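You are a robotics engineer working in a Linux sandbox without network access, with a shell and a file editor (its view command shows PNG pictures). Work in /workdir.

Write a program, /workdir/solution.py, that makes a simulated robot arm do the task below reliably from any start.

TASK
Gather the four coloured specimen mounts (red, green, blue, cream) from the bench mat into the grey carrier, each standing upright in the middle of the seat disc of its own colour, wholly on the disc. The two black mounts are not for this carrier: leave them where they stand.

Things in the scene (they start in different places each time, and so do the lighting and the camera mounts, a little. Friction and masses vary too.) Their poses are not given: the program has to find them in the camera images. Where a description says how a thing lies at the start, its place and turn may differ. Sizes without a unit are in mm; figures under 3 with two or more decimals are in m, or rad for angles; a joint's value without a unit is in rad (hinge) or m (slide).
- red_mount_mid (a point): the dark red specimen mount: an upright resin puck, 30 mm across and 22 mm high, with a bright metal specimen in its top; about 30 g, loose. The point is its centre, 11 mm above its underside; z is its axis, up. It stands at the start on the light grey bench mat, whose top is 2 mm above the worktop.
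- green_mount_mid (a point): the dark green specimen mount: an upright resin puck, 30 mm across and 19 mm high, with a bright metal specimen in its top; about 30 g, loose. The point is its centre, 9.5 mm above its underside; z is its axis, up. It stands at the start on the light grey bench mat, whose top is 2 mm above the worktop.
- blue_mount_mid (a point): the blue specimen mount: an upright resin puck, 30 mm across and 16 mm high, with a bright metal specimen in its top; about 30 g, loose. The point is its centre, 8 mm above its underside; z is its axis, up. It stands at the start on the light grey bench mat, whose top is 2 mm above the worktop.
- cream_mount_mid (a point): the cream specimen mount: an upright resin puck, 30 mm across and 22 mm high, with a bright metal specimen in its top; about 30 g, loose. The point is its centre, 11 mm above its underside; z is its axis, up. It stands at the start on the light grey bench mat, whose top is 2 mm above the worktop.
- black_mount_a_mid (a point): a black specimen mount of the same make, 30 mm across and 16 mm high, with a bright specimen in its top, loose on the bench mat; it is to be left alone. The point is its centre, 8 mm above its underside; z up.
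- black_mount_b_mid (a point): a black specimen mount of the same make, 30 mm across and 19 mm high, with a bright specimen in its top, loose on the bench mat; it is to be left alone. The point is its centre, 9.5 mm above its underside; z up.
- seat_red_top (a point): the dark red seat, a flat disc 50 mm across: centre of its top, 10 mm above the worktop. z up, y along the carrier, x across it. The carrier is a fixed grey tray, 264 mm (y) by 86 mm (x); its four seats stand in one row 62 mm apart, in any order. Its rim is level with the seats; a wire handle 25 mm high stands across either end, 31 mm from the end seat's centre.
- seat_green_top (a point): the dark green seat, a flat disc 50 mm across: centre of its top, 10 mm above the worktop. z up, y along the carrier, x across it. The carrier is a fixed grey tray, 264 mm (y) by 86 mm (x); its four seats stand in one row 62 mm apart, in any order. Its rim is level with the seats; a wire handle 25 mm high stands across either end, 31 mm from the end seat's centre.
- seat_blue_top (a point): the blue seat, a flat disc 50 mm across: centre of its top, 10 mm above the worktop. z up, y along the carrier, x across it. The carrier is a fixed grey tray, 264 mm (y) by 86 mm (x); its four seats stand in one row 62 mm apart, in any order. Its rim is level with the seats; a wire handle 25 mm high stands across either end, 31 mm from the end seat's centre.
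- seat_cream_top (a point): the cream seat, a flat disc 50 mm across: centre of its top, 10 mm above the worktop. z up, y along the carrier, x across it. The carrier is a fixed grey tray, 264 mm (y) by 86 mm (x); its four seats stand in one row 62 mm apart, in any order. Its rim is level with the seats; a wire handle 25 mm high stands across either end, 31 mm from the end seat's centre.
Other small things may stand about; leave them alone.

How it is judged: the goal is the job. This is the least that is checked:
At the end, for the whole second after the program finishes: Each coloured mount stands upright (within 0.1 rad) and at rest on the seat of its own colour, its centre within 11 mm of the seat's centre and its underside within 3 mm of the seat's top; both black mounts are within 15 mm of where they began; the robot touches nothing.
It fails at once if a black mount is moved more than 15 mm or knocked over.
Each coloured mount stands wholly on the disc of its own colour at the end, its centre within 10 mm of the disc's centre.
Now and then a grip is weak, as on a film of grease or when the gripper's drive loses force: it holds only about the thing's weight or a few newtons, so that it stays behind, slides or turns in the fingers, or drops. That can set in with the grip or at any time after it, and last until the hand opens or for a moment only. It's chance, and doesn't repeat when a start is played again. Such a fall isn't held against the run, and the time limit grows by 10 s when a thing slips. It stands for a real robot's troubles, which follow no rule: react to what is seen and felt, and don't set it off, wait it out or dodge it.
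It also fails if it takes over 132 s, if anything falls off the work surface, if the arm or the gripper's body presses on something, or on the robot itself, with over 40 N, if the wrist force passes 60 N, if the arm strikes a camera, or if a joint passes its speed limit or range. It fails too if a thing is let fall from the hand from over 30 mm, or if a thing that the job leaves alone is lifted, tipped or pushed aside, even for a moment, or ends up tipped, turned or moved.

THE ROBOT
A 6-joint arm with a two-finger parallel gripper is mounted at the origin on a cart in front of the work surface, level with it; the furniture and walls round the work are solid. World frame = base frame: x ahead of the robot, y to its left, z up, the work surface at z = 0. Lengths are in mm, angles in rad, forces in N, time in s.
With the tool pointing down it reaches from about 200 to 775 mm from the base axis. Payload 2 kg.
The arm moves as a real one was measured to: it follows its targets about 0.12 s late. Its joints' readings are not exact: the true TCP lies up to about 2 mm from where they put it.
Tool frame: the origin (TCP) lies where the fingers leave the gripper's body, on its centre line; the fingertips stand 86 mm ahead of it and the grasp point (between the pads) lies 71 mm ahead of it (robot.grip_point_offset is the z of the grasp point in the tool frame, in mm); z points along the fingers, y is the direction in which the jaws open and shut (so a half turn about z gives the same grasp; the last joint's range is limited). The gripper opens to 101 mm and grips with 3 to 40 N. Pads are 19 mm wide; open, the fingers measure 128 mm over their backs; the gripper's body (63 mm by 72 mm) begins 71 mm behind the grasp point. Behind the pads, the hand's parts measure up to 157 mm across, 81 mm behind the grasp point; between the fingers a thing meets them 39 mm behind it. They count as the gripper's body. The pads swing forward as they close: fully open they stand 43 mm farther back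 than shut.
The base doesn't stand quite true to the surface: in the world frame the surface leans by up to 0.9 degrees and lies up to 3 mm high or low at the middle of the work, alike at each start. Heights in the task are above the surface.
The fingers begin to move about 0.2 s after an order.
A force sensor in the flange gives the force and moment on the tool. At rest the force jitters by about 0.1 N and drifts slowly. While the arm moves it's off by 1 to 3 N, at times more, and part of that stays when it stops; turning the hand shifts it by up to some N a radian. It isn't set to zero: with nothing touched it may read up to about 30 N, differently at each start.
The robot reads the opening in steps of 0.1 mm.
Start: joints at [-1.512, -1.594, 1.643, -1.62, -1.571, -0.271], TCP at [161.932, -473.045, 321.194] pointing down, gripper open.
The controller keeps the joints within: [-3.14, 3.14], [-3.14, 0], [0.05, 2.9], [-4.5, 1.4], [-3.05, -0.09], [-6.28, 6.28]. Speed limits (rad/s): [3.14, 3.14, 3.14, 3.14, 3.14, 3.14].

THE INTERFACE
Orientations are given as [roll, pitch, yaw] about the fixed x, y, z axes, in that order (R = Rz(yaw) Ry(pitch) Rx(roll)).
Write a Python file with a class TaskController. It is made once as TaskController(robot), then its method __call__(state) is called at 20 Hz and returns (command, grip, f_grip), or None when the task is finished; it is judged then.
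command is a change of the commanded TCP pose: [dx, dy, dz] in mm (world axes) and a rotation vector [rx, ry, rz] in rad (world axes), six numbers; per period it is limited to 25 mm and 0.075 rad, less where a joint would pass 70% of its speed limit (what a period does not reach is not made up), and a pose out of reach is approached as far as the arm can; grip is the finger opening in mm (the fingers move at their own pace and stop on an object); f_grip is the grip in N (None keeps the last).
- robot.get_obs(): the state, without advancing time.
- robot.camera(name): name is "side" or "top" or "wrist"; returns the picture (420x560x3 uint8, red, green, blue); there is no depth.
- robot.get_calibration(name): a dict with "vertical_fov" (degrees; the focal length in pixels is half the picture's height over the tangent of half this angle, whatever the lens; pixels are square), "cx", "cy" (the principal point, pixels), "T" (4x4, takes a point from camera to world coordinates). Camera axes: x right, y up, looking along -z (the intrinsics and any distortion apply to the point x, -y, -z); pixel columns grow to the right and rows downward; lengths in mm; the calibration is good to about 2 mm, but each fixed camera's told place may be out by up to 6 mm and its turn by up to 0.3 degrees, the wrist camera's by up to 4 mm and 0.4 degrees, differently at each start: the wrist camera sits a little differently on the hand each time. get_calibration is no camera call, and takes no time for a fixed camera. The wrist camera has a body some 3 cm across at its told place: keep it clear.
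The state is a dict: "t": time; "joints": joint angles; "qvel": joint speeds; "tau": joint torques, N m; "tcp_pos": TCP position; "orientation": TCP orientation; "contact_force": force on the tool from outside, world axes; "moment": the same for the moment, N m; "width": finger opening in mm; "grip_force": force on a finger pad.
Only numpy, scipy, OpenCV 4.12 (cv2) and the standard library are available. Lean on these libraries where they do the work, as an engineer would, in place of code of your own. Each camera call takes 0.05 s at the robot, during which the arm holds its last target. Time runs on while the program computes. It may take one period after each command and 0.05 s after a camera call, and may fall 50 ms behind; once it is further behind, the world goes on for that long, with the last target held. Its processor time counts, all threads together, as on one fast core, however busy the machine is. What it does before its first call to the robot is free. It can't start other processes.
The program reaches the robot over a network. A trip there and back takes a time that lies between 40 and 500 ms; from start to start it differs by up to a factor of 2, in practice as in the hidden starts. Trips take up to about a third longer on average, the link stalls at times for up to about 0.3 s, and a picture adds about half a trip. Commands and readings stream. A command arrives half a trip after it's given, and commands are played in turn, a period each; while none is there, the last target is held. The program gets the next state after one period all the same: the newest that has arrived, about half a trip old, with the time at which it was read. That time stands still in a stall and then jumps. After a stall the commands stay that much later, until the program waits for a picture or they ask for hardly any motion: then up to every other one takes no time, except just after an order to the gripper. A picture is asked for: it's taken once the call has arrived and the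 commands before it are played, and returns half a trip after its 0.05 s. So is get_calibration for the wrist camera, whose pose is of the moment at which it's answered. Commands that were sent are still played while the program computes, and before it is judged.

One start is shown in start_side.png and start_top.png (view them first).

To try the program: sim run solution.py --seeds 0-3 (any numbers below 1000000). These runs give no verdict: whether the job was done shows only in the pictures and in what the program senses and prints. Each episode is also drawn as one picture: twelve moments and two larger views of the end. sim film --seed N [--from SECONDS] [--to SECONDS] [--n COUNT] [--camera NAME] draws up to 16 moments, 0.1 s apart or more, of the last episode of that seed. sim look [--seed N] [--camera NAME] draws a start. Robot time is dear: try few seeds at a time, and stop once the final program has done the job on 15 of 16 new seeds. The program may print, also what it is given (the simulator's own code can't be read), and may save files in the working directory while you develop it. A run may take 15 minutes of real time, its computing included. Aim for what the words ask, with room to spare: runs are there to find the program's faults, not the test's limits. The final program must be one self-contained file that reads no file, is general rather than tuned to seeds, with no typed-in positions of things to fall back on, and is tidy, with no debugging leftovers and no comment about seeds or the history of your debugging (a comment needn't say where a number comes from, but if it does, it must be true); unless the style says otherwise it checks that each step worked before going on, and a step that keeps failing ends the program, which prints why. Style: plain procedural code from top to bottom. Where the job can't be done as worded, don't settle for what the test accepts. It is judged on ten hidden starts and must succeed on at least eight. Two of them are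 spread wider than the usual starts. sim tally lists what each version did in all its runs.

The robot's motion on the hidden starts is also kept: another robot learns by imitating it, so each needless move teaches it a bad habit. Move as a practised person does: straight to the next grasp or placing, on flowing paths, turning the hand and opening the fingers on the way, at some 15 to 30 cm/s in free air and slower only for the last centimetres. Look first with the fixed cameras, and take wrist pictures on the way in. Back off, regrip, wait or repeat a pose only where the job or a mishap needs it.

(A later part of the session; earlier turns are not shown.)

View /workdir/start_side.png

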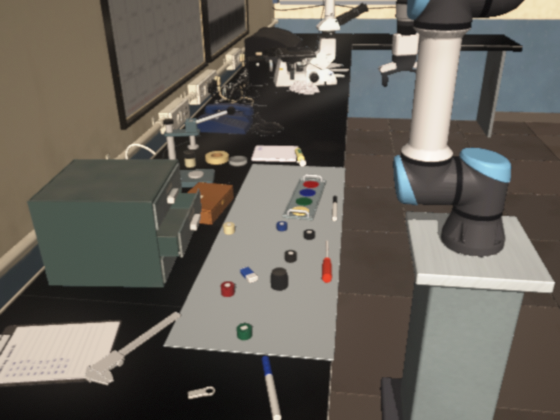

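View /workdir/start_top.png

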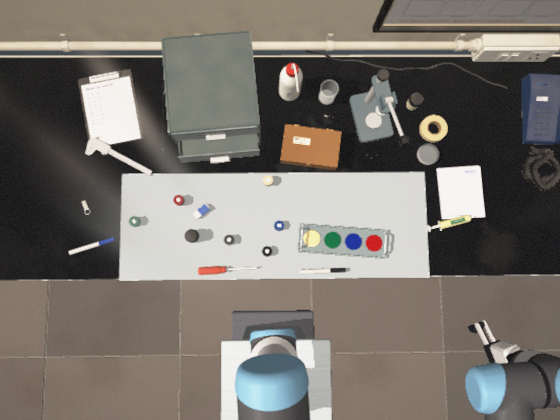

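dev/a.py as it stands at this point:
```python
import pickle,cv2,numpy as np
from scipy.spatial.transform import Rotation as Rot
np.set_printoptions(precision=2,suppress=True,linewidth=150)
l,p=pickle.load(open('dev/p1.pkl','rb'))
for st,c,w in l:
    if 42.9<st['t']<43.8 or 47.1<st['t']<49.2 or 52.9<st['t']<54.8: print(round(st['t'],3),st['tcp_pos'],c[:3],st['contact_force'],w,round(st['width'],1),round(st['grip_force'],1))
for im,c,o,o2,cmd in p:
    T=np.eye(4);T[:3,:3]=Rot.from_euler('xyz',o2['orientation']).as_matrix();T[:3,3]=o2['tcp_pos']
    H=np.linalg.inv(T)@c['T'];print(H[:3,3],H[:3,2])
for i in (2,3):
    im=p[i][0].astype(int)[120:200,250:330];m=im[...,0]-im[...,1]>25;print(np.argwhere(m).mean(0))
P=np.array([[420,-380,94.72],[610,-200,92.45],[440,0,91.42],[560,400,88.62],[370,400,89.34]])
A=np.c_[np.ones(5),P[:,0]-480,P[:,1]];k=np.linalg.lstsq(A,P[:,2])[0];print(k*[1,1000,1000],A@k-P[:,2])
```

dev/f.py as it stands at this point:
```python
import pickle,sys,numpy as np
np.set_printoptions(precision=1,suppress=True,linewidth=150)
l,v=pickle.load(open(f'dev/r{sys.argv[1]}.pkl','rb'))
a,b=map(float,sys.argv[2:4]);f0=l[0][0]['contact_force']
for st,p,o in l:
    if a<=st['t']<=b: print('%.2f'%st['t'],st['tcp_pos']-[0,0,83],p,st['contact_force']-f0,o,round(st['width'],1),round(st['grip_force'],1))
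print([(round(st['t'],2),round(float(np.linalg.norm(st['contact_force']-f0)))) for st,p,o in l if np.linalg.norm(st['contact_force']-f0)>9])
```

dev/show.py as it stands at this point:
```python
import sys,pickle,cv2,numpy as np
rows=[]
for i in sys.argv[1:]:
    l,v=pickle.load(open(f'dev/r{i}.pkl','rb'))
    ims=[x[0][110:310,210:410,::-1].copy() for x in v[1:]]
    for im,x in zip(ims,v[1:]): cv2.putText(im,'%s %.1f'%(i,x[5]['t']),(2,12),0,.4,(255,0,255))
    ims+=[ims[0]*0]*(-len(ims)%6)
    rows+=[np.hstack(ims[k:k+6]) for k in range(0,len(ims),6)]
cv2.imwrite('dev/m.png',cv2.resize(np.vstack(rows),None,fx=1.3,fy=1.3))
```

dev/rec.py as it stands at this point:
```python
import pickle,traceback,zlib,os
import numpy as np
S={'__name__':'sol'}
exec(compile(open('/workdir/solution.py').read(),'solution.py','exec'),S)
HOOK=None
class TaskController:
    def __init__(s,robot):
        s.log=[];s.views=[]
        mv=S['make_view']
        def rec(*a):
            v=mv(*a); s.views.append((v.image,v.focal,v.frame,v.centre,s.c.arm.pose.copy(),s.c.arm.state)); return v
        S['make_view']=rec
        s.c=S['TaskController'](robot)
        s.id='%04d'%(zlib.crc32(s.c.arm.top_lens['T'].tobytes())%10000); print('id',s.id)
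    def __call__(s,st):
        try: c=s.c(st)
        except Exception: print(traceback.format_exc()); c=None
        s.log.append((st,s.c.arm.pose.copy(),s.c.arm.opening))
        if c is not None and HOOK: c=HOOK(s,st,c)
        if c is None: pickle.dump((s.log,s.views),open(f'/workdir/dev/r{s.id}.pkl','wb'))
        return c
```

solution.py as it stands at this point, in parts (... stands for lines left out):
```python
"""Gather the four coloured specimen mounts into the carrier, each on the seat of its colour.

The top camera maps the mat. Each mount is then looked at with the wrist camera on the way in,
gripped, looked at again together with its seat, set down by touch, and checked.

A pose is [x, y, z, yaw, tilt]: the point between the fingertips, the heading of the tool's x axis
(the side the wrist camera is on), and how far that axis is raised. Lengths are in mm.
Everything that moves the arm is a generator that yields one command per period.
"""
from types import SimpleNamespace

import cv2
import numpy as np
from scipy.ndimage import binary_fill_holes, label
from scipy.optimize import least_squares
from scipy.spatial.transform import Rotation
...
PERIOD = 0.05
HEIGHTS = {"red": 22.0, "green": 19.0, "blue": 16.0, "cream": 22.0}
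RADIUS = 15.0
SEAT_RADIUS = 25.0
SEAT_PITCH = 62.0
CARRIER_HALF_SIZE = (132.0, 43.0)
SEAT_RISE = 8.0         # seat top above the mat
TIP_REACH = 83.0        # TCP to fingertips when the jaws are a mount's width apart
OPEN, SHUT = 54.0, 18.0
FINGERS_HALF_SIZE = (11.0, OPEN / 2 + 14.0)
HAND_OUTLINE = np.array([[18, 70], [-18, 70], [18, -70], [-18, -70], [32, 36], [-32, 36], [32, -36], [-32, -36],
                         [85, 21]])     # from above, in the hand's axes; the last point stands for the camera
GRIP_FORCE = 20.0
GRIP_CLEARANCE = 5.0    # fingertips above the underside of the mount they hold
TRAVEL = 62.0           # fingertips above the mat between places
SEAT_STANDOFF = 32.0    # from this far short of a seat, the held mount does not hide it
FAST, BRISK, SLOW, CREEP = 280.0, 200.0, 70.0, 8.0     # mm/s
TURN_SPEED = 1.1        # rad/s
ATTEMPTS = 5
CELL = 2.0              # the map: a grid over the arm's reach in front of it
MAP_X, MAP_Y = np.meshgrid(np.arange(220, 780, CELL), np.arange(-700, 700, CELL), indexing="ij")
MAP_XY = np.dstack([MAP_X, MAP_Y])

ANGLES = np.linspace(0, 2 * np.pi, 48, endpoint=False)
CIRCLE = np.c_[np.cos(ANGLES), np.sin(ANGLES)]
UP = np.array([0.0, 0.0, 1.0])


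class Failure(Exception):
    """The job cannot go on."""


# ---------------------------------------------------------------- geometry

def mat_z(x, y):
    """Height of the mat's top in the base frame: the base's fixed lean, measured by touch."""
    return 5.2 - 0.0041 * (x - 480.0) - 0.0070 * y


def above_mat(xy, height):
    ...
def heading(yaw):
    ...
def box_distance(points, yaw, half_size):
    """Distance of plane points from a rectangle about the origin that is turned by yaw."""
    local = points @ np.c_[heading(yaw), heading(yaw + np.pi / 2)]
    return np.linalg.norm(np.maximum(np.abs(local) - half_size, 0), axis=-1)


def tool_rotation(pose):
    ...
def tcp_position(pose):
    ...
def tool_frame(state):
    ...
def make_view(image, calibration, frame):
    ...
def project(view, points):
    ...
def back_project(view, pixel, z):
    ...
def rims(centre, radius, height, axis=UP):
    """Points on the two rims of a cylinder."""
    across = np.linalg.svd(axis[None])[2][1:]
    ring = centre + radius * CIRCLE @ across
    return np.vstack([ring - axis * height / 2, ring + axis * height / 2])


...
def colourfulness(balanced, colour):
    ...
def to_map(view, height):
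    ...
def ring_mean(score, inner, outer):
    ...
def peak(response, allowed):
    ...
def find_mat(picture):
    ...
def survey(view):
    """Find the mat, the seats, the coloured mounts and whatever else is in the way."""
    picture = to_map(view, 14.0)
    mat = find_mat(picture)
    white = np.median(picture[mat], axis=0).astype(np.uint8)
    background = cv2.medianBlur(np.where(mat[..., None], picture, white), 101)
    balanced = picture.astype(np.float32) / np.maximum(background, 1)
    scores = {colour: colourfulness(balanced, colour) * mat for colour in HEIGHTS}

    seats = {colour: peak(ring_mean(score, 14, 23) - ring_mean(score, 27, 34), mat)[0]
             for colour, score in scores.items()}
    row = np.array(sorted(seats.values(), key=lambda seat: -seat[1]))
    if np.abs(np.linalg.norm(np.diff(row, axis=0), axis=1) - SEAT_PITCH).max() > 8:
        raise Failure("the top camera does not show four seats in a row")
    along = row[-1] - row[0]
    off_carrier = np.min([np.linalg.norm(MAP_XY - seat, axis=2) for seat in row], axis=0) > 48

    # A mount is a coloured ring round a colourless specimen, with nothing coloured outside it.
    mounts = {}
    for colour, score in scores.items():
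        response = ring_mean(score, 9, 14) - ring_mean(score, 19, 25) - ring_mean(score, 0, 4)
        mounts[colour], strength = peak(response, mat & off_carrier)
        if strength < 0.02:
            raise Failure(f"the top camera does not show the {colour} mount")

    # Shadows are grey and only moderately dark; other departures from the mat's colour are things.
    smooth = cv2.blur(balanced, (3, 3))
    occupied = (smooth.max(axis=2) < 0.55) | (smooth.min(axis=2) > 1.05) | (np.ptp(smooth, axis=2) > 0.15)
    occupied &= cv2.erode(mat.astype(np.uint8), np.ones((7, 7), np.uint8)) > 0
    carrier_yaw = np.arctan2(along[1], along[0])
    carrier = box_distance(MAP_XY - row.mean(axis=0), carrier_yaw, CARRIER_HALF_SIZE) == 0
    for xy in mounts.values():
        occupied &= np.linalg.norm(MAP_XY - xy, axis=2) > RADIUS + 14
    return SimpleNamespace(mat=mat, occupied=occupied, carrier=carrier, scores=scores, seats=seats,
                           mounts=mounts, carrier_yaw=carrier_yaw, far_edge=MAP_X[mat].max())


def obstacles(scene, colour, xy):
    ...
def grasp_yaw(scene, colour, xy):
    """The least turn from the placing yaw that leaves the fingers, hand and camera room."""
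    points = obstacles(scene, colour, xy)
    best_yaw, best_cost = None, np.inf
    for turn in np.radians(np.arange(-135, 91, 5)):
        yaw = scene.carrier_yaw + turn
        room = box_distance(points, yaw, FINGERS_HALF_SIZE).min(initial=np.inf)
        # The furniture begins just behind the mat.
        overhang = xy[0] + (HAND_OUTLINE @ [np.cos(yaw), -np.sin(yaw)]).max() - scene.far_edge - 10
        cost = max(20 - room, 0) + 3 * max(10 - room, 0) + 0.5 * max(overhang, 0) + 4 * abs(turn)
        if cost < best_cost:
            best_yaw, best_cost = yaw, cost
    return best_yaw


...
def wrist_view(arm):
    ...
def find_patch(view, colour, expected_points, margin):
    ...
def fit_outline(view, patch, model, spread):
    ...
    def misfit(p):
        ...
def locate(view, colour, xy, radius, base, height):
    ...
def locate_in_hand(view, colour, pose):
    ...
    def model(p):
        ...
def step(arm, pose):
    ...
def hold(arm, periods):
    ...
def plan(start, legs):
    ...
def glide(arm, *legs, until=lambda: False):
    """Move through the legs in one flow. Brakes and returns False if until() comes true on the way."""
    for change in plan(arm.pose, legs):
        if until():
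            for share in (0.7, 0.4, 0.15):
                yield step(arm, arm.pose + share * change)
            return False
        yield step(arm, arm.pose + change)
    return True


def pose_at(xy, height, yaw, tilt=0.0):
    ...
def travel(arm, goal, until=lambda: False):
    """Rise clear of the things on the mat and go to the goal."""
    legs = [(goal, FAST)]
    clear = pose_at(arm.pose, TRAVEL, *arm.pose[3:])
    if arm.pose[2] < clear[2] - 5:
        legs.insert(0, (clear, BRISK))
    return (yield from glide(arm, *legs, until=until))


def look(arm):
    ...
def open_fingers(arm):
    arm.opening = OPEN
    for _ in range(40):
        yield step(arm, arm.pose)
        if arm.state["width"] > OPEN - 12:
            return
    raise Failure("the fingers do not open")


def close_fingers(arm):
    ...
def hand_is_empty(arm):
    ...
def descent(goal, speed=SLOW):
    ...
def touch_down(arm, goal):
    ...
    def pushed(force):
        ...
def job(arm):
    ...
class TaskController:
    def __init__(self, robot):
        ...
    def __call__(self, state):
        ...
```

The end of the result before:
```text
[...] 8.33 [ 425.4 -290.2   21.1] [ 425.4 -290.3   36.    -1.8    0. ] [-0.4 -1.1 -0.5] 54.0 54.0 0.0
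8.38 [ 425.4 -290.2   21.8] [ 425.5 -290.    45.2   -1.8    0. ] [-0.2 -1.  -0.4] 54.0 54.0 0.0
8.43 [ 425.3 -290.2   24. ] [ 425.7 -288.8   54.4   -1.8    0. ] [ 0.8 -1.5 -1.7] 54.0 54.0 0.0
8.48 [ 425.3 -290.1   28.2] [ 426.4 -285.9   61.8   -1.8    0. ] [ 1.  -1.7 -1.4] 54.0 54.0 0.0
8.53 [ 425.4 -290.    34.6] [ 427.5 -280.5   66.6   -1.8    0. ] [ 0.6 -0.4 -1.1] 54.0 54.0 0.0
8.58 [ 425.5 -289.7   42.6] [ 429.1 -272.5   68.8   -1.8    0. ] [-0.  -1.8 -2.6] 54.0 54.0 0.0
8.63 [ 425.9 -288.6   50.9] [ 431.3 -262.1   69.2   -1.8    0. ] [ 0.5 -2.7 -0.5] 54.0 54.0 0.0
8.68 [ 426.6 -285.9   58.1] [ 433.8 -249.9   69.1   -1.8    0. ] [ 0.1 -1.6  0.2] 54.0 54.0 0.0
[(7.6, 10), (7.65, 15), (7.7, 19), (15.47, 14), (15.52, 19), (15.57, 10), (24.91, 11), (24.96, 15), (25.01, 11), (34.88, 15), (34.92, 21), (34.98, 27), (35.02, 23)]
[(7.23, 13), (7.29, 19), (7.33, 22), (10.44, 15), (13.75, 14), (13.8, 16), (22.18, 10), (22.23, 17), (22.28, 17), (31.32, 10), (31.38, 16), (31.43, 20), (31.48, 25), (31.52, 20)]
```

```bash
cd /workdir; cat > solution.py <<'E'
"""Gather the four coloured specimen mounts into the carrier, each on the seat of its colour.

The top camera maps the mat. Each mount is looked at with the wrist camera on the way in, gripped,
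looked at again together with its seat, set down by touch, and checked. A mount that slips is
searched for, stood up if it has toppled, and fetched again.

A pose is [x, y, z, yaw, tilt]: the point between the fingertips, the heading of the tool's x axis
(the side the wrist camera is on), and how far that axis is raised. Lengths are in mm.
Whatever moves the arm is a generator that yields one command per period.
"""
from types import SimpleNamespace

import cv2
import numpy as np
from scipy.optimize import least_squares
from scipy.spatial.transform import Rotation

cv2.setNumThreads(1)

# The things
HEIGHTS = {"red": 22.0, "green": 19.0, "blue": 16.0, "cream": 22.0}
RADIUS = 15.0
SEAT_RADIUS = 25.0
SEAT_PITCH = 62.0
SEAT_RISE = 8.0                     # seat top above the mat
CARRIER_HALF_SIZE = (132.0, 43.0)
HANDLE_OFFSET = 124.0               # from the carrier's middle
SEATED = 4.5                        # a mount farther than this from its seat's centre is placed again

# The hand
TIP_REACH = 83.0                    # TCP to fingertips when the jaws are a mount's width apart
OPEN, SHUT = 54.0, 18.0
GRIP_FORCE = 12.0
FINGERS_HALF_SIZE = (11.0, OPEN / 2 + 14.0)
HAND_OUTLINE = np.array([[18, 70], [-18, 70], [18, -70], [-18, -70],       # linkage, from above
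                         [32, 36], [-32, 36], [32, -36], [-32, -36],       # body
                         [85, 21]])                                        # camera, which sits higher

# The motion
PERIOD = 0.05
FAST, BRISK, SLOW, CREEP = 280.0, 200.0, 70.0, 4.0      # mm/s
TURN_SPEED = 1.1                    # rad/s
GRIP_CLEARANCE = 5.0                # fingertips above the underside of the mount they hold
TRAVEL = 64.0                       # fingertips above the mat between places
SEARCH_HEIGHT = 120.0
SEAT_STANDOFF = 38.0                # from this far short of a seat, the held mount does not hide it
TURN_OVER_TILTS = np.radians([-25.0, 55.0])             # at the grip and at the release
ATTEMPTS = 7

# The map: a grid over the arm's reach in front of it
CELL = 2.0
MAP_X, MAP_Y = np.meshgrid(np.arange(220, 780, CELL), np.arange(-700, 700, CELL), indexing="ij")
MAP_XY = np.dstack([MAP_X, MAP_Y])

ANGLES = np.linspace(0, 2 * np.pi, 48, endpoint=False)
CIRCLE = np.c_[np.cos(ANGLES), np.sin(ANGLES)]
UP = np.array([0.0, 0.0, 1.0])


class Failure(Exception):
    """The job cannot go on."""


# ---------------------------------------------------------------- geometry

def mat_z(x, y):
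    """Height of the mat's top in the base frame: the base's fixed lean, measured by touch."""
    return 5.2 - 0.0041 * (x - 480.0) - 0.0070 * y


def above_mat(xy, height):
    return np.array([xy[0], xy[1], mat_z(xy[0], xy[1]) + height])


def pose_at(xy, height, yaw, tilt=0.0):
    return np.r_[above_mat(xy, height), yaw, tilt]


def heading(yaw):
    return np.array([np.cos(yaw), np.sin(yaw)])


def nearest_angle(angle, reference, period):
    return reference + (angle - reference + period / 2) % period - period / 2


def box_distance(points, yaw, half_size):
    """Distance of plane points from a rectangle about the origin that is turned by yaw."""
    local = points @ np.c_[heading(yaw), heading(yaw + np.pi / 2)]
    return np.linalg.norm(np.maximum(np.abs(local) - half_size, 0), axis=-1)


def rims(centre, radius, height, axis=UP):
    """Points on the two rims of a cylinder."""
    ring = centre + radius * CIRCLE @ np.linalg.svd(axis[None])[2][1:]
    return np.vstack([ring - axis * height / 2, ring + axis * height / 2])


def tool_rotation(pose):
    return Rotation.from_euler("xyz", [np.pi, -pose[4], pose[3]])


def tcp_position(pose):
    return pose[:3] - TIP_REACH * tool_rotation(pose).apply(UP)


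def tool_frame(state):
    frame = np.eye(4)
    frame[:3, :3] = Rotation.from_euler("xyz", state["orientation"]).as_matrix()
    frame[:3, 3] = state["tcp_pos"]
    return frame


# ---------------------------------------------------------------- pictures

def make_view(image, calibration, frame):
    focal = image.shape[0] / 2 / np.tan(np.radians(calibration["vertical_fov"]) / 2)
    return SimpleNamespace(image=image, focal=focal, frame=np.asarray(frame),
                           centre=np.array([calibration["cx"], calibration["cy"]]))


def top_view(arm):
    calibration = arm.robot.get_calibration("top")
    return make_view(arm.robot.camera("top"), calibration, calibration["T"])


def wrist_view(arm):
    """A wrist picture, with its colours scaled so that the mat is 1, 1, 1."""
    image = arm.robot.camera("wrist")
    arm.state = arm.robot.get_obs()
    view = make_view(image, arm.lens, tool_frame(arm.state) @ arm.camera_mount)
    sample = image[::6, ::6].reshape(-1, 3).astype(np.float32)
    grey = sample[np.ptp(sample, axis=1) <= 0.25 * sample.max(axis=1)]
    low, high = np.percentile(grey[:, 1], [60, 90])
    white = np.median(grey[(grey[:, 1] >= low) & (grey[:, 1] <= high)], axis=0)
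    view.image = cv2.GaussianBlur(image.astype(np.float32) / white, (0, 0), 0.7)
    return view


def project(view, points):
    local = (points - view.frame[:3, 3]) @ view.frame[:3, :3]
    return view.centre + view.focal * local[..., :2] * [1, -1] / np.maximum(-local[..., 2:], 1.0)


def sample_at(view, points):
    """What the picture shows at a 2-D array of world points."""
    return cv2.remap(view.image, project(view, points).astype(np.float32), None, cv2.INTER_LINEAR)


def to_map(view):
    """The picture laid on the map, for things about as high as a mount."""
    return sample_at(view, np.dstack([MAP_XY, mat_z(MAP_X, MAP_Y) + 14.0]))


def colourfulness(balanced, colour):
    """How strongly each pixel has the colour, in a picture scaled so that the mat is 1, 1, 1."""
    r, g, b = cv2.split(balanced)
    if colour == "red":
        excess = r - np.maximum(g, b) - np.abs(g - b)
    elif colour == "green":
        excess = g - np.maximum(r, b)
    elif colour == "blue":
        excess = b - np.maximum(r, g)
    else:
        excess = np.minimum(r, g) - b
    return np.maximum(excess, 0) / (np.maximum(np.maximum(r, g), b) + 0.1)


def ring(inner, outer, cell=CELL):
    n = int(outer / cell)
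    distance = cell * np.hypot(*np.mgrid[-n:n + 1, -n:n + 1])
    return ((distance >= inner) & (distance <= outer)).astype(np.uint8)


def ring_mean(score, inner, outer):
    kernel = ring(inner, outer)
    return cv2.filter2D(score, -1, kernel / kernel.sum())


def peak(response, allowed):
    """Map position and value of the greatest allowed response."""
    index = np.unravel_index(np.argmax(np.where(allowed, response, -np.inf)), response.shape)
    return MAP_XY[index], response[index]


# ---------------------------------------------------------------- the map of the mat

def find_mat(picture):
    grey = cv2.cvtColor(picture, cv2.COLOR_RGB2GRAY)
    bright = (grey > 0.78 * np.percentile(grey, 85)).astype(np.uint8)
    bright = cv2.morphologyEx(bright, cv2.MORPH_OPEN, np.ones((13, 13), np.uint8))
    outlines, _ = cv2.findContours(bright, cv2.RETR_EXTERNAL, cv2.CHAIN_APPROX_SIMPLE)
    corners = cv2.boxPoints(cv2.minAreaRect(max(outlines, key=cv2.contourArea)))
    return cv2.fillConvexPoly(np.zeros_like(bright), np.round(corners).astype(np.int32), 1) > 0


def survey(view):
    """Find the mat, the seats, the coloured mounts and whatever else is in the way."""
    picture = to_map(view)
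    mat = find_mat(picture)
    white = np.median(picture[mat], axis=0).astype(np.uint8)
    background = np.maximum(cv2.medianBlur(np.where(mat[..., None], picture, white), 101), 1)
    balanced = picture.astype(np.float32) / background
    scores = {colour: colourfulness(balanced, colour) * mat for colour in HEIGHTS}

    seats = {colour: peak(ring_mean(score, 14, 23) - ring_mean(score, 27, 34), mat)[0]
             for colour, score in scores.items()}
    row = np.array(sorted(seats.values(), key=lambda seat: -seat[1]))
    if np.abs(np.linalg.norm(np.diff(row, axis=0), axis=1) - SEAT_PITCH).max() > 8:
        raise Failure("the top camera does not show four seats in a row")
    carrier_xy, carrier_yaw = row.mean(axis=0), np.arctan2(*(row[-1] - row[0])[::-1])
    from_carrier = box_distance(MAP_XY - carrier_xy, carrier_yaw, CARRIER_HALF_SIZE)

    # Shadows are grey and only moderately dark; other departures from the mat's colour are things.
    smooth = cv2.blur(balanced, (3, 3))
    darkest, brightest = smooth.min(axis=2), smooth.max(axis=2)
    clutter = (brightest < 0.55) | (darkest > 1.05) | (brightest - darkest > 0.15)
    clutter &= (cv2.erode(mat.astype(np.uint8), ring(0, 6)) > 0) & (from_carrier > 6)

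    # A mount is a coloured ring round a colourless specimen, with nothing coloured outside it.
    mounts, lookalikes = {}, {}
    for colour, score in scores.items():
        response = ring_mean(score, 9, 14) - ring_mean(score, 19, 25) - ring_mean(score, 0, 4)
        mounts[colour], strength = peak(response, mat & (from_carrier > 8))
        if strength < 0.02:
            raise Failure(f"the top camera does not show the {colour} mount")
        elsewhere = np.linalg.norm(MAP_XY - mounts[colour], axis=2) > RADIUS + 12
        clutter &= elsewhere
        coloured = (cv2.blur(score, (3, 3)) > 0.05) & elsewhere
        lookalikes[colour] = cv2.dilate(coloured.astype(np.uint8), ring(0, 10)) > 0

    return SimpleNamespace(mat=mat, far_edge=MAP_X[mat].max(), background=background, clutter=clutter,
                           lookalikes=lookalikes, carrier=from_carrier == 0, carrier_xy=carrier_xy,
                           carrier_yaw=carrier_yaw, seats=seats, mounts=mounts,
                           map_error=np.zeros(2),       # what the wrist camera adds to the map's positions
                           handled=set(), pending=set(HEIGHTS))


def base_height(scene, xy):
    """How far above the mat a mount at xy stands."""
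    offset = xy - scene.carrier_xy - scene.map_error
    return SEAT_RISE if box_distance(offset, scene.carrier_yaw, CARRIER_HALF_SIZE) < 4 else 0.0


def obstacles(scene, colour):
    """Points that the fingers must keep clear of at this mount, relative to it."""
    xy = scene.mounts[colour]
    if base_height(scene, xy):
        wire = np.outer(np.linspace(-36, 36, 19), heading(scene.carrier_yaw + np.pi / 2))
        end = HANDLE_OFFSET * heading(scene.carrier_yaw)
        carrier = scene.carrier_xy + np.vstack([wire - end, wire + end])
    else:
        carrier = MAP_XY[scene.carrier]
    fixed = np.vstack([MAP_XY[scene.clutter], carrier])
    if colour in scene.handled:
        fixed += scene.map_error
    others = [other + RADIUS * CIRCLE for name, other in scene.mounts.items() if name != colour]
    points = np.vstack([fixed, *others]) - xy
    return points[np.linalg.norm(points, axis=1) < 100]


def finger_room(points, yaw):
    return box_distance(points, yaw, FINGERS_HALF_SIZE).min(initial=np.inf)


def grasp_yaw(scene, colour):
    """The least turn from the placing yaw that leaves the fingers, hand and camera room."""
    points = obstacles(scene, colour)

    def cost(yaw):
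        room = finger_room(points, yaw)
        reach = scene.mounts[colour][0] + (HAND_OUTLINE @ heading(-yaw)).max()
        overhang = reach - scene.far_edge - 10      # the furniture begins just behind the mat
        return (max(20 - room, 0) + 3 * max(10 - room, 0) + 0.5 * max(overhang, 0)
                + 4 * abs(yaw - scene.carrier_yaw))

    return min(scene.carrier_yaw + np.radians(np.arange(-135, 91, 5)), key=cost)


def free_spot(scene, colour):
    """A clear place on the mat near this mount, with room on its left for the leaning hand."""
    free = scene.mat & ~scene.clutter & ~scene.carrier
    for name, xy in scene.mounts.items():
        if name != colour:
            free &= np.linalg.norm(MAP_XY - xy, axis=2) > RADIUS
    room = CELL * cv2.distanceTransform(free.astype(np.uint8), cv2.DIST_L2, 5)
    room = np.minimum(room, np.roll(room, -int(70 / CELL), axis=1))
    distance = np.linalg.norm(MAP_XY - scene.mounts[colour], axis=2)
    return peak(np.minimum(room, 75) - 0.03 * distance, free)[0]


def find_stray(scene, colour, balanced_map, least):
    """Where the map shows a mount's worth of the colour that belongs to nothing else, or None."""
    score = colourfulness(balanced_map, colour) * (scene.mat & ~scene.lookalikes[colour])
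    xy, strength = peak(ring_mean(score, 0, 15) - ring_mean(score, 24, 32), scene.mat)
    return xy if strength > least else None


# ---------------------------------------------------------------- measuring in wrist pictures

def find_specimen(view, colour, near, reach):
    """Centre of an upright mount's top, a closed ring of the colour round the specimen, or None.

    The top is sought level with the point near, within reach of it."""
    n = reach + 15
    grid = near + np.dstack([*np.mgrid[-n:n + 1, -n:n + 1], np.zeros((2 * n + 1, 2 * n + 1))])
    score = colourfulness(sample_at(view, grid), colour)
    smooth = cv2.GaussianBlur(score, (0, 0), 1.3)
    weakest_on_ring = cv2.erode(smooth, ring(10.5, 11.5, 1.0), borderValue=0)
    index = np.unravel_index(np.argmax(weakest_on_ring - smooth), score.shape)
    level = weakest_on_ring[index]
    if level < 0.03 or smooth[index] > 0.5 * level:
        return None
    centre = grid[index]
    for _ in range(2):
        specimen = (score < 0.6 * level) & (np.linalg.norm(grid - centre, axis=2) < 9.5)
        if specimen.sum() < 40:
            return None
        centre = grid[specimen].mean(axis=0)
    return centre


def find_standing(view, colour, xy, base, reach=30):
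    top = find_specimen(view, colour, above_mat(xy, base + HEIGHTS[colour]), reach)
    return None if top is None else top[:2]


def find_outline(view, colour, expected_points):
    """Convex outline, in pixels, of the patch of the colour that best covers the points, or None."""
    score = colourfulness(view.image, colour)
    expected = cv2.convexHull(project(view, expected_points).astype(np.int32))
    inside = cv2.fillConvexPoly(np.zeros(score.shape, np.uint8), expected, 1) > 0
    level = np.percentile(score[inside], 85) if inside.sum() > 100 else 0.0
    if level < 0.07:
        return None
    count, labels = cv2.connectedComponents(cv2.medianBlur((score > 0.4 * level).astype(np.uint8), 3))
    if count < 2:
        return None
    patch = labels == 1 + np.argmax(np.bincount(labels[inside], minlength=count)[1:])
    return cv2.convexHull(cv2.findNonZero(patch.astype(np.uint8)))[:, 0]


def fit_outline(view, outline, model, guess):
    """Parameters for which the points model(parameters) have this outline, and the misfit in pixels."""
    seen = (outline @ CIRCLE.T).max(axis=0)
    fit = least_squares(lambda p: (project(view, model(p)) @ CIRCLE.T).max(axis=0) - seen, guess,
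                        loss="soft_l1", x_scale="jac", ftol=1e-3, max_nfev=20)
    return fit.x, np.abs(fit.fun).mean()


def find_round(view, colour, xy, radius, base, height):
    """Centre of a seat or upright mount near xy, by its outline, or None."""
    def model(p):
        return rims(above_mat(p, base + height / 2), radius, height)

    outline = find_outline(view, colour, model(xy))
    if outline is None:
        return None
    centre, misfit = fit_outline(view, outline, model, xy)
    return centre if misfit < 3.5 else None


def find_toppled(view, colour, xy, base):
    """Centre and axis heading of a mount that shows no specimen on top, or None.

    The heading is None for a mount that stands on its head."""
    height = HEIGHTS[colour]

    def on_head(p):
        return rims(above_mat(p, base + height / 2), RADIUS, height)

    def on_side(p):
        return rims(above_mat(p, base + RADIUS), RADIUS, height, np.r_[heading(p[2]), 0])

    outline = find_outline(view, colour, on_head(xy))
    if outline is None:
        return None
    fits = [fit_outline(view, outline, on_head, xy)]
    fits += [fit_outline(view, outline, on_side, np.r_[xy, yaw]) for yaw in np.arange(4) * np.pi / 4]
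    best, misfit = min(fits, key=lambda fit: fit[1])
    if misfit > 3:
        return None
    return best[:2], best[2] if len(best) > 2 else None


def specimen_faces(view, colour, centre, yaw):
    """Whether the end of a lying mount that points along yaw holds the specimen."""
    face = centre + np.r_[heading(yaw), 0] * HEIGHTS[colour] / 2
    spokes = CIRCLE @ np.array([np.r_[heading(yaw + np.pi / 2), 0], UP])
    middle, edge = colourfulness(sample_at(view, face + np.array([3 * spokes, 11 * spokes])), colour)
    return np.median(middle) < 0.6 * np.median(edge)


def find_in_hand(view, colour, pose):
    """The held mount's offset from the fingers' middle and how far it has slid down, or None."""
    height = HEIGHTS[colour]
    top = pose[:3] + UP * (height - GRIP_CLEARANCE)
    seen = find_specimen(view, colour, top, 15)
    if seen is None:
        turned = find_outline(view, colour, rims(top - UP * height / 2, RADIUS, height)) is not None
        return (np.zeros(2), height / 2) if turned else None
    # A mount that hangs lower seems shifted towards the camera: follow the line of sight to the pads.
    forward, ray = heading(pose[3]), seen - view.frame[:3, 3]
    shift = (seen - top)[:2] @ forward
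    if shift > 1.5:
        seen = seen - ray * shift / (ray[:2] @ forward)
    return (seen - top)[:2], top[2] - seen[2]


# ---------------------------------------------------------------- motion

def step(arm, pose):
    turn = tool_rotation(pose) * tool_rotation(arm.pose).inv()
    command = np.r_[tcp_position(pose) - tcp_position(arm.pose), turn.as_rotvec()]
    arm.pose = pose
    return command, arm.opening, GRIP_FORCE


def plan(start, legs):
    """Pose changes per period through the legs (goal, speed); each begins as the last dies away."""
    changes, begin = np.zeros((0, 5)), 0
    for goal, speed in legs:
        change, start = goal - start, goal
        duration = max(np.linalg.norm(change[:3]) / speed, np.linalg.norm(change[3:]) / TURN_SPEED)
        cruise = max(int(np.ceil(duration / PERIOD)), 1)
        ramp = np.hanning(np.clip(cruise + 3, 7, 11))[1:-1]
        shares = np.convolve(np.ones(cruise), ramp)
        begin = max(len(changes) - 6, begin)
        changes = np.pad(changes, ((0, max(begin + len(shares) - len(changes), 0)), (0, 0)))
        changes[begin:begin + len(shares)] += np.outer(shares / shares.sum(), change)
    return changes


def glide(arm, *legs, until=lambda: False):
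    """Move through the legs in one flow. Brakes and returns False if until() comes true on the way."""
    for change in plan(arm.pose, legs):
        if until():
            for share in (0.7, 0.4, 0.15):
                yield step(arm, arm.pose + share * change)
            return False
        yield step(arm, arm.pose + change)
    return True


def travel(arm, goal, until=lambda: False):
    """Rise clear of the things on the mat and go to the goal."""
    legs = [(goal, FAST)]
    clear = pose_at(arm.pose, TRAVEL, *arm.pose[3:])
    if arm.pose[2] < clear[2] - 5:
        legs.insert(0, (clear, BRISK))
    return (yield from glide(arm, *legs, until=until))


def descend(arm, goal, until):
    """Go briskly to just above the goal, then slowly down to it."""
    return (yield from glide(arm, (goal + np.r_[20 * UP, 0, 0], BRISK), (goal, SLOW), until=until))


def look(arm):
    """Let the arm catch up with its target, and take a wrist picture."""
    for _ in range(3):
        yield step(arm, arm.pose)
    return wrist_view(arm)


def hand_is_empty(arm):
    return arm.state["width"] < 2 * RADIUS - 5


def open_fingers(arm):
    arm.opening = OPEN
    for _ in range(50):
        if arm.state["width"] > OPEN - 12:
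            return
        yield step(arm, arm.pose)
    raise Failure("the fingers do not open")


def grip(arm, goal):
    """Go down to the goal and close the fingers. Returns whether they hold a mount."""
    free = arm.state["contact_force"][2]
    if not (yield from descend(arm, goal, lambda: arm.state["contact_force"][2] - free > 12)):
        return False
    arm.opening = SHUT
    for _ in range(50):
        before = arm.state
        yield step(arm, arm.pose)
        stopped = arm.state["t"] > before["t"] and abs(arm.state["width"] - before["width"]) < 0.5
        if stopped and arm.state["width"] < 2 * RADIUS + 8:
            return not hand_is_empty(arm)
    return False


def carry(arm, scene, colour, goal):
    """Travel with a mount in the hand, noting where it was last felt. Returns whether it arrives."""
    def lost():
        scene.mounts[colour] = arm.state["tcp_pos"][:2].copy()
        return hand_is_empty(arm)

    return (yield from travel(arm, goal, lost))


def set_down(arm, goal, slid):
    """Lower the held mount until the surface is felt to carry it: at the goal, or up to slid sooner."""
    free = arm.state["contact_force"][2]

    def arrived(force):
        low = arm.state["tcp_pos"][2] < tcp_position(goal)[2] + 22
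        return hand_is_empty(arm) or (low and arm.state["contact_force"][2] - free > force)

    yield from descend(arm, goal + np.r_[(1.5 + 1.2 * slid) * UP, 0, 0], lambda: arrived(8))
    while not arrived(3) and arm.pose[2] > goal[2] - 3:
        yield step(arm, arm.pose - np.r_[CREEP * PERIOD * UP, 0, 0])
    overshoot = arm.state["tcp_pos"][2] - tcp_position(arm.pose)[2]
    arm.opening = OPEN
    yield step(arm, arm.pose + np.r_[np.clip(overshoot, 0, 15) * UP, 0, 0])
    yield from open_fingers(arm)


# ---------------------------------------------------------------- recovering from a slip

def search(arm, scene, colour):
    """Find a lost mount: from above where it was last known, failing that with the top camera."""
    arm.opening = OPEN
    last, yaw = scene.mounts[colour], nearest_angle(arm.pose[3], scene.carrier_yaw, 2 * np.pi)
    yield from travel(arm, pose_at(last - 20 * heading(yaw), SEARCH_HEIGHT, yaw))
    view = yield from look(arm)
    xy = find_standing(view, colour, last, base_height(scene, last), 60)
    if xy is None:
        xy = find_stray(scene, colour, to_map(view), 0.07)
    if xy is None:
        yield from travel(arm, arm.start_pose)
        xy = find_stray(scene, colour, to_map(top_view(arm)).astype(np.float32) / scene.background, 0.025)
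    if xy is None:
        raise Failure(f"the {colour} mount is nowhere to be seen on the mat")
    scene.mounts[colour] = xy
    # It may have struck a mount that was already seated.
    scene.pending |= {name for name, other in scene.mounts.items()
                      if min(np.linalg.norm(other - xy), np.linalg.norm(other - last)) < 45}


def turn_over(arm, scene, colour, view):
    """Give a toppled mount a quarter turn: from its head to its side, from its side to its base."""
    height, base = HEIGHTS[colour], base_height(scene, scene.mounts[colour])
    found = find_toppled(view, colour, scene.mounts[colour], base)
    if found is not None and found[1] is not None:
        yaw = nearest_angle(found[1], scene.carrier_yaw - 0.8, np.pi)
        yield from travel(arm, pose_at(found[0], TRAVEL, yaw))
        view = yield from look(arm)
        found = find_toppled(view, colour, found[0], base)
    if found is None:
        return
    xy, axis = found
    scene.mounts[colour] = xy
    if axis is None:
        centre, depth, yaw = above_mat(xy, base + height / 2), height / 2 - 8, arm.pose[3]
    else:
        centre, depth, yaw = above_mat(xy, base + RADIUS), 5.0, nearest_angle(axis, arm.pose[3], np.pi)
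        if not specimen_faces(view, colour, centre, yaw):
            yaw += np.pi
    if xy[0] + 170 * np.cos(yaw) > scene.far_edge + 30:      # the hand would lean into the furniture
        yaw += np.pi
    yaw = nearest_angle(yaw, scene.carrier_yaw, 2 * np.pi)
    if finger_room(obstacles(scene, colour), yaw) < 2:
        raise Failure(f"there is no room for the fingers beside the toppled {colour} mount")

    def holding(point, *angles):
        pose = np.r_[point, angles]
        return pose + np.r_[depth * tool_rotation(pose).apply(UP), 0, 0]

    goal = holding(centre, yaw, TURN_OVER_TILTS[0])
    yield from travel(arm, pose_at(goal, TRAVEL, *goal[3:]))
    if not (yield from grip(arm, goal)):
        return
    spot = free_spot(scene, colour)
    release_height = RADIUS + 4 if axis is None else height / 2 + 6
    goal = holding(above_mat(spot, release_height), -np.pi / 2, TURN_OVER_TILTS[1])
    if (yield from carry(arm, scene, colour, pose_at(goal, TRAVEL, *goal[3:]))):
        scene.mounts[colour] = spot
        yield from descend(arm, goal, lambda: hand_is_empty(arm))
        yield from open_fingers(arm)


# ---------------------------------------------------------------- the job

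def deliver(arm, scene, colour):
    """One attempt to bring a mount to its seat. Returns what went wrong, or None."""
    height, expected = HEIGHTS[colour], scene.mounts[colour]
    base, yaw = base_height(scene, expected), grasp_yaw(scene, colour)
    yield from travel(arm, pose_at(expected, TRAVEL, yaw))
    view = yield from look(arm)
    xy = find_standing(view, colour, expected, base)
    if colour not in scene.handled:
        if xy is None:
            xy = find_round(view, colour, expected, RADIUS, base, height)
        if xy is None:
            return "is not where the top camera showed it"
        scene.map_error = xy - expected
        scene.handled.add(colour)
    elif xy is None:
        yield from turn_over(arm, scene, colour, view)
        return "was not upright"
    scene.mounts[colour] = xy
    if np.linalg.norm(xy - scene.seats[colour]) < SEATED:
        return None
    if not (yield from grip(arm, pose_at(xy, base + GRIP_CLEARANCE, yaw))):
        return "was not gripped"

    yaw = scene.carrier_yaw
    standoff = pose_at(scene.seats[colour] - SEAT_STANDOFF * heading(yaw), TRAVEL, yaw)
    if not (yield from carry(arm, scene, colour, standoff)):
        return "slipped from the fingers"
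    view = yield from look(arm)
    held = find_in_hand(view, colour, arm.pose)
    if held is None or hand_is_empty(arm):
        return "is no longer in the fingers"
    seat = find_round(view, colour, scene.seats[colour], SEAT_RADIUS, SEAT_RISE, 0.0)
    if seat is None:
        raise Failure(f"the wrist camera does not show the {colour} seat clear")
    scene.seats[colour] = scene.mounts[colour] = seat

    offset, slid = held
    yield from set_down(arm, pose_at(seat - offset, SEAT_RISE + GRIP_CLEARANCE, yaw), slid)
    xy = find_standing(wrist_view(arm), colour, seat, SEAT_RISE)
    if xy is None or np.linalg.norm(xy - seat) >= SEATED:
        return "does not stand in the middle of its seat"
    print(f"{colour}: seated {np.linalg.norm(xy - seat):.1f} mm from the centre at {arm.state['t']:.1f} s")
    return None


def job(arm):
    scene = survey(top_view(arm))
    while scene.pending:
        colour = min(scene.pending, key=lambda name: np.linalg.norm(scene.mounts[name] - arm.pose[:2]))
        for _ in range(ATTEMPTS):
            trouble = yield from deliver(arm, scene, colour)
            if trouble is None:
                break
            print(f"{colour}: {trouble} at {arm.state['t']:.1f} s")
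            yield from search(arm, scene, colour)
        else:
            raise Failure(f"the {colour} mount is not seated after {ATTEMPTS} attempts: it {trouble}")
        scene.pending.remove(colour)
    yield from glide(arm, (pose_at(arm.pose, TRAVEL, arm.pose[3]), BRISK))
    print("All four mounts are seated.")


class TaskController:
    def __init__(self, robot):
        state = robot.get_obs()
        lens = robot.get_calibration("wrist")
        frame = tool_frame(state)
        pose = np.r_[frame[:3, 3] + TIP_REACH * frame[:3, 2], state["orientation"][2], 0.0]
        self.arm = SimpleNamespace(robot=robot, state=state, pose=pose, start_pose=pose, opening=OPEN,
                                   lens=lens, camera_mount=np.linalg.inv(frame) @ lens["T"])
        self.commands = job(self.arm)

    def __call__(self, state):
        self.arm.state = state
        try:
            return next(self.commands, None)
        except Failure as failure:
            print("Stopped:", failure)
            return None
E
sed -i "s/s.c.arm.top_lens\['T'\]/robot.get_calibration('top')['T']/" dev/rec.py
cat > dev/off.py <<'E'
import sys,pickle,time;sys.path.insert(0,'.')
from solution import *
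import solution as S
np.set_printoptions(precision=1,suppress=True)
def load(x):
    im,f,fr,c,pose,st=x
    sample = im[::6, ::6].reshape(-1, 3).astype(np.float32)
    grey = sample[np.ptp(sample, axis=1) <= 0.25 * sample.max(axis=1)]
    low, high = np.percentile(grey[:, 1], [60, 90])
    white = np.median(grey[(grey[:, 1] >= low) & (grey[:, 1] <= high)], axis=0)
    return SimpleNamespace(image=cv2.GaussianBlur(im.astype(np.float32) / white, (0, 0), 0.7),focal=f,frame=fr,centre=c)
if __name__=='__main__':
  for i in sys.argv[1:]:
    l,v=pickle.load(open(f'dev/r{i}.pkl','rb'))
    t=time.time();sc=survey(SimpleNamespace(image=v[0][0],focal=v[0][1],frame=v[0][2],centre=v[0][3]));print('survey',time.time()-t)
    for k in range(1,len(v),3):
        col=min(sc.mounts,key=lambda n:np.linalg.norm(sc.mounts[n]-v[k][4][:2]));xy=sc.mounts[col]
        a,b,c=[load(x) for x in v[k:k+3]]
        t=time.time();p=find_standing(a,col,xy,0);t1=time.time();seat=find_round(b,col,sc.seats[col],25,8,0);h=find_in_hand(b,col,v[k+1][4]);t2=time.time()
        print(col,p-xy,find_round(a,col,xy,15,0,HEIGHTS[col])-p,seat-sc.seats[col],h,find_standing(c,col,seat,8)-seat,find_standing(b,col,seat,8,12),find_toppled(a,col,xy,0)[1],find_stray(sc,col,to_map(a),.07)-p,'%.3f %.3f'%(t1-t,t2-t1))
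E
python3 dev/off.py 3351 6347 4082; python3 dev/f.py 6347 10.2 10.7
```

```text
survey 0.27341198921203613
red [-4.7 -1. ] [-0.   0.1] [-4.8 -2. ] (array([-0. , -0.5]), np.float64(-4.263256414560601e-14)) [ 0.5 -0.4] None None [0.7 3. ] 0.002 0.012
green [-2.8 -0.7] [0.2 0.1] [-3.5 -3. ] (array([-0. , -0.3]), np.float64(-1.2789769243681803e-13)) [ 0.4 -0.6] None None [0.8 0.7] 0.002 0.009
cream [-3.5 -0.6] [-0.  -0.2] [-4.  -3.4] (array([-0.1, -0.1]), np.float64(-2.1316282072803006e-13)) [0.3 0.4] None None [-0.5  2.6] 0.002 0.008
blue [-4.4 -1.1] [-0.1  0.1] [-4.4 -2.4] (array([-0.1, -0.5]), np.float64(9.947598300641403e-14)) [ 0.3 -0.7] None None [ 0.4 -0.9] 0.001 0.007
survey 0.2509880065917969
green [-1.8  2.6] [-0.1  0.2] [ 0.7 -1. ] (array([-0.7,  0.2]), np.float64(-5.684341886080802e-14)) [ 0.5 -0.1] None None [-0.2 -0.6] 0.001 0.007
cream [-1.   2.1] [-0.1  0. ] [-0.1 -1. ] (array([-0.7,  0.1]), np.float64(2.1316282072803006e-13)) [0.3 0.7] None None [-1.   1.9] 0.002 0.010
blue [-0.4  0.8] [0.2 0.2] [-0.9 -1.6] (array([-0.8,  0.1]), np.float64(-5.684341886080802e-14)) [0.2 0. ] None None [ 0.4 -0.8] 0.002 0.007
red [0.8 0.2] [-0.1  0.1] [-0.5 -1.2] (array([-0.8,  0.1]), np.float64(2.842170943040401e-14)) [0.5 0. ] None None [-0.8  1.8] 0.001 0.007
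survey 0.22762799263000488
green [3.9 5. ] [-0.4 -0.1] [3.2 3.6] (array([ 0.5, -0. ]), np.float64(-4.263256414560601e-14)) [0.3 0.3] None None [-1.9 -1. ] 0.001 0.008
blue [3.3 4.3] [0.2 0.1] [2.2 3.7] (array([ 0.5, -0.3]), np.float64(1.7053025658242404e-13)) [0.3 0.5] None None [-1.3 -2.3] 0.002 0.007
red [4.5 3.6] [ 0. -0.] [1.6 3.6] (array([ 0.5, -0.1]), np.float64(-2.5579538487363607e-13)) [0.1 0.3] None None [-0.5  2.4] 0.001 0.007
cream [5.3 3.3] [-0.  -0.1] [2.7 1.6] (array([ 0.3, -0.4]), np.float64(2.7000623958883807e-13)) [0.3 0.5] None None [0.7 2.7] 0.001 0.009
10.24 [470.8   8.2  10.2] [470.8   8.2  10.2  -1.3   0. ] [-0.3  0.6  1.1] 18.0 53.6 0.0
10.29 [470.8   8.2  10.2] [470.8   8.2  10.2  -1.3   0. ] [-0.2  0.6  0.7] 18.0 47.9 0.0
10.34 [470.8   8.2  10.2] [470.8   8.2  10.2  -1.3   0. ] [-0.5  0.6  1.1] 18.0 41.5 0.0
10.38 [470.9   8.2  10.2] [470.8   8.2  10.2  -1.3   0. ] [-0.6  0.6  0.8] 18.0 36.3 0.0
10.44 [470.9   8.2  10.2] [470.8   8.2  10.2  -1.3   0. ] [-2.7  1.9 14.8] 18.0 29.2 13.8
10.49 [471.    8.1  10.4] [470.8   8.2  10.5  -1.3   0. ] [-0.9  1.1  4.5] 18.0 29.0 17.3
10.53 [471.    8.1  10.4] [470.8   8.2  12.1  -1.3   0. ] [-0.8  1.1  4.8] 18.0 29.0 17.3
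10.59 [471.    8.1  10.4] [470.8   8.2  15.6  -1.3   0. ] [-1.1  0.9  4.7] 18.0 29.0 17.3
10.63 [471.    8.1  10.4] [470.8   8.2  21.6  -1.3   0. ] [-0.9  0.9  4.2] 18.0 29.0 17.3
10.68 [470.9   8.1  10.5] [470.8   8.2  29.5  -1.3   0. ] [-0.4  0.5  0.2] 18.0 29.0 18.0
[(7.23, 13), (7.29, 19), (7.33, 22), (10.44, 15), (13.75, 14), (13.8, 16), (22.18, 10), (22.23, 17), (22.28, 17), (31.32, 10), (31.38, 16), (31.43, 20), (31.48, 25), (31.52, 20)]
```

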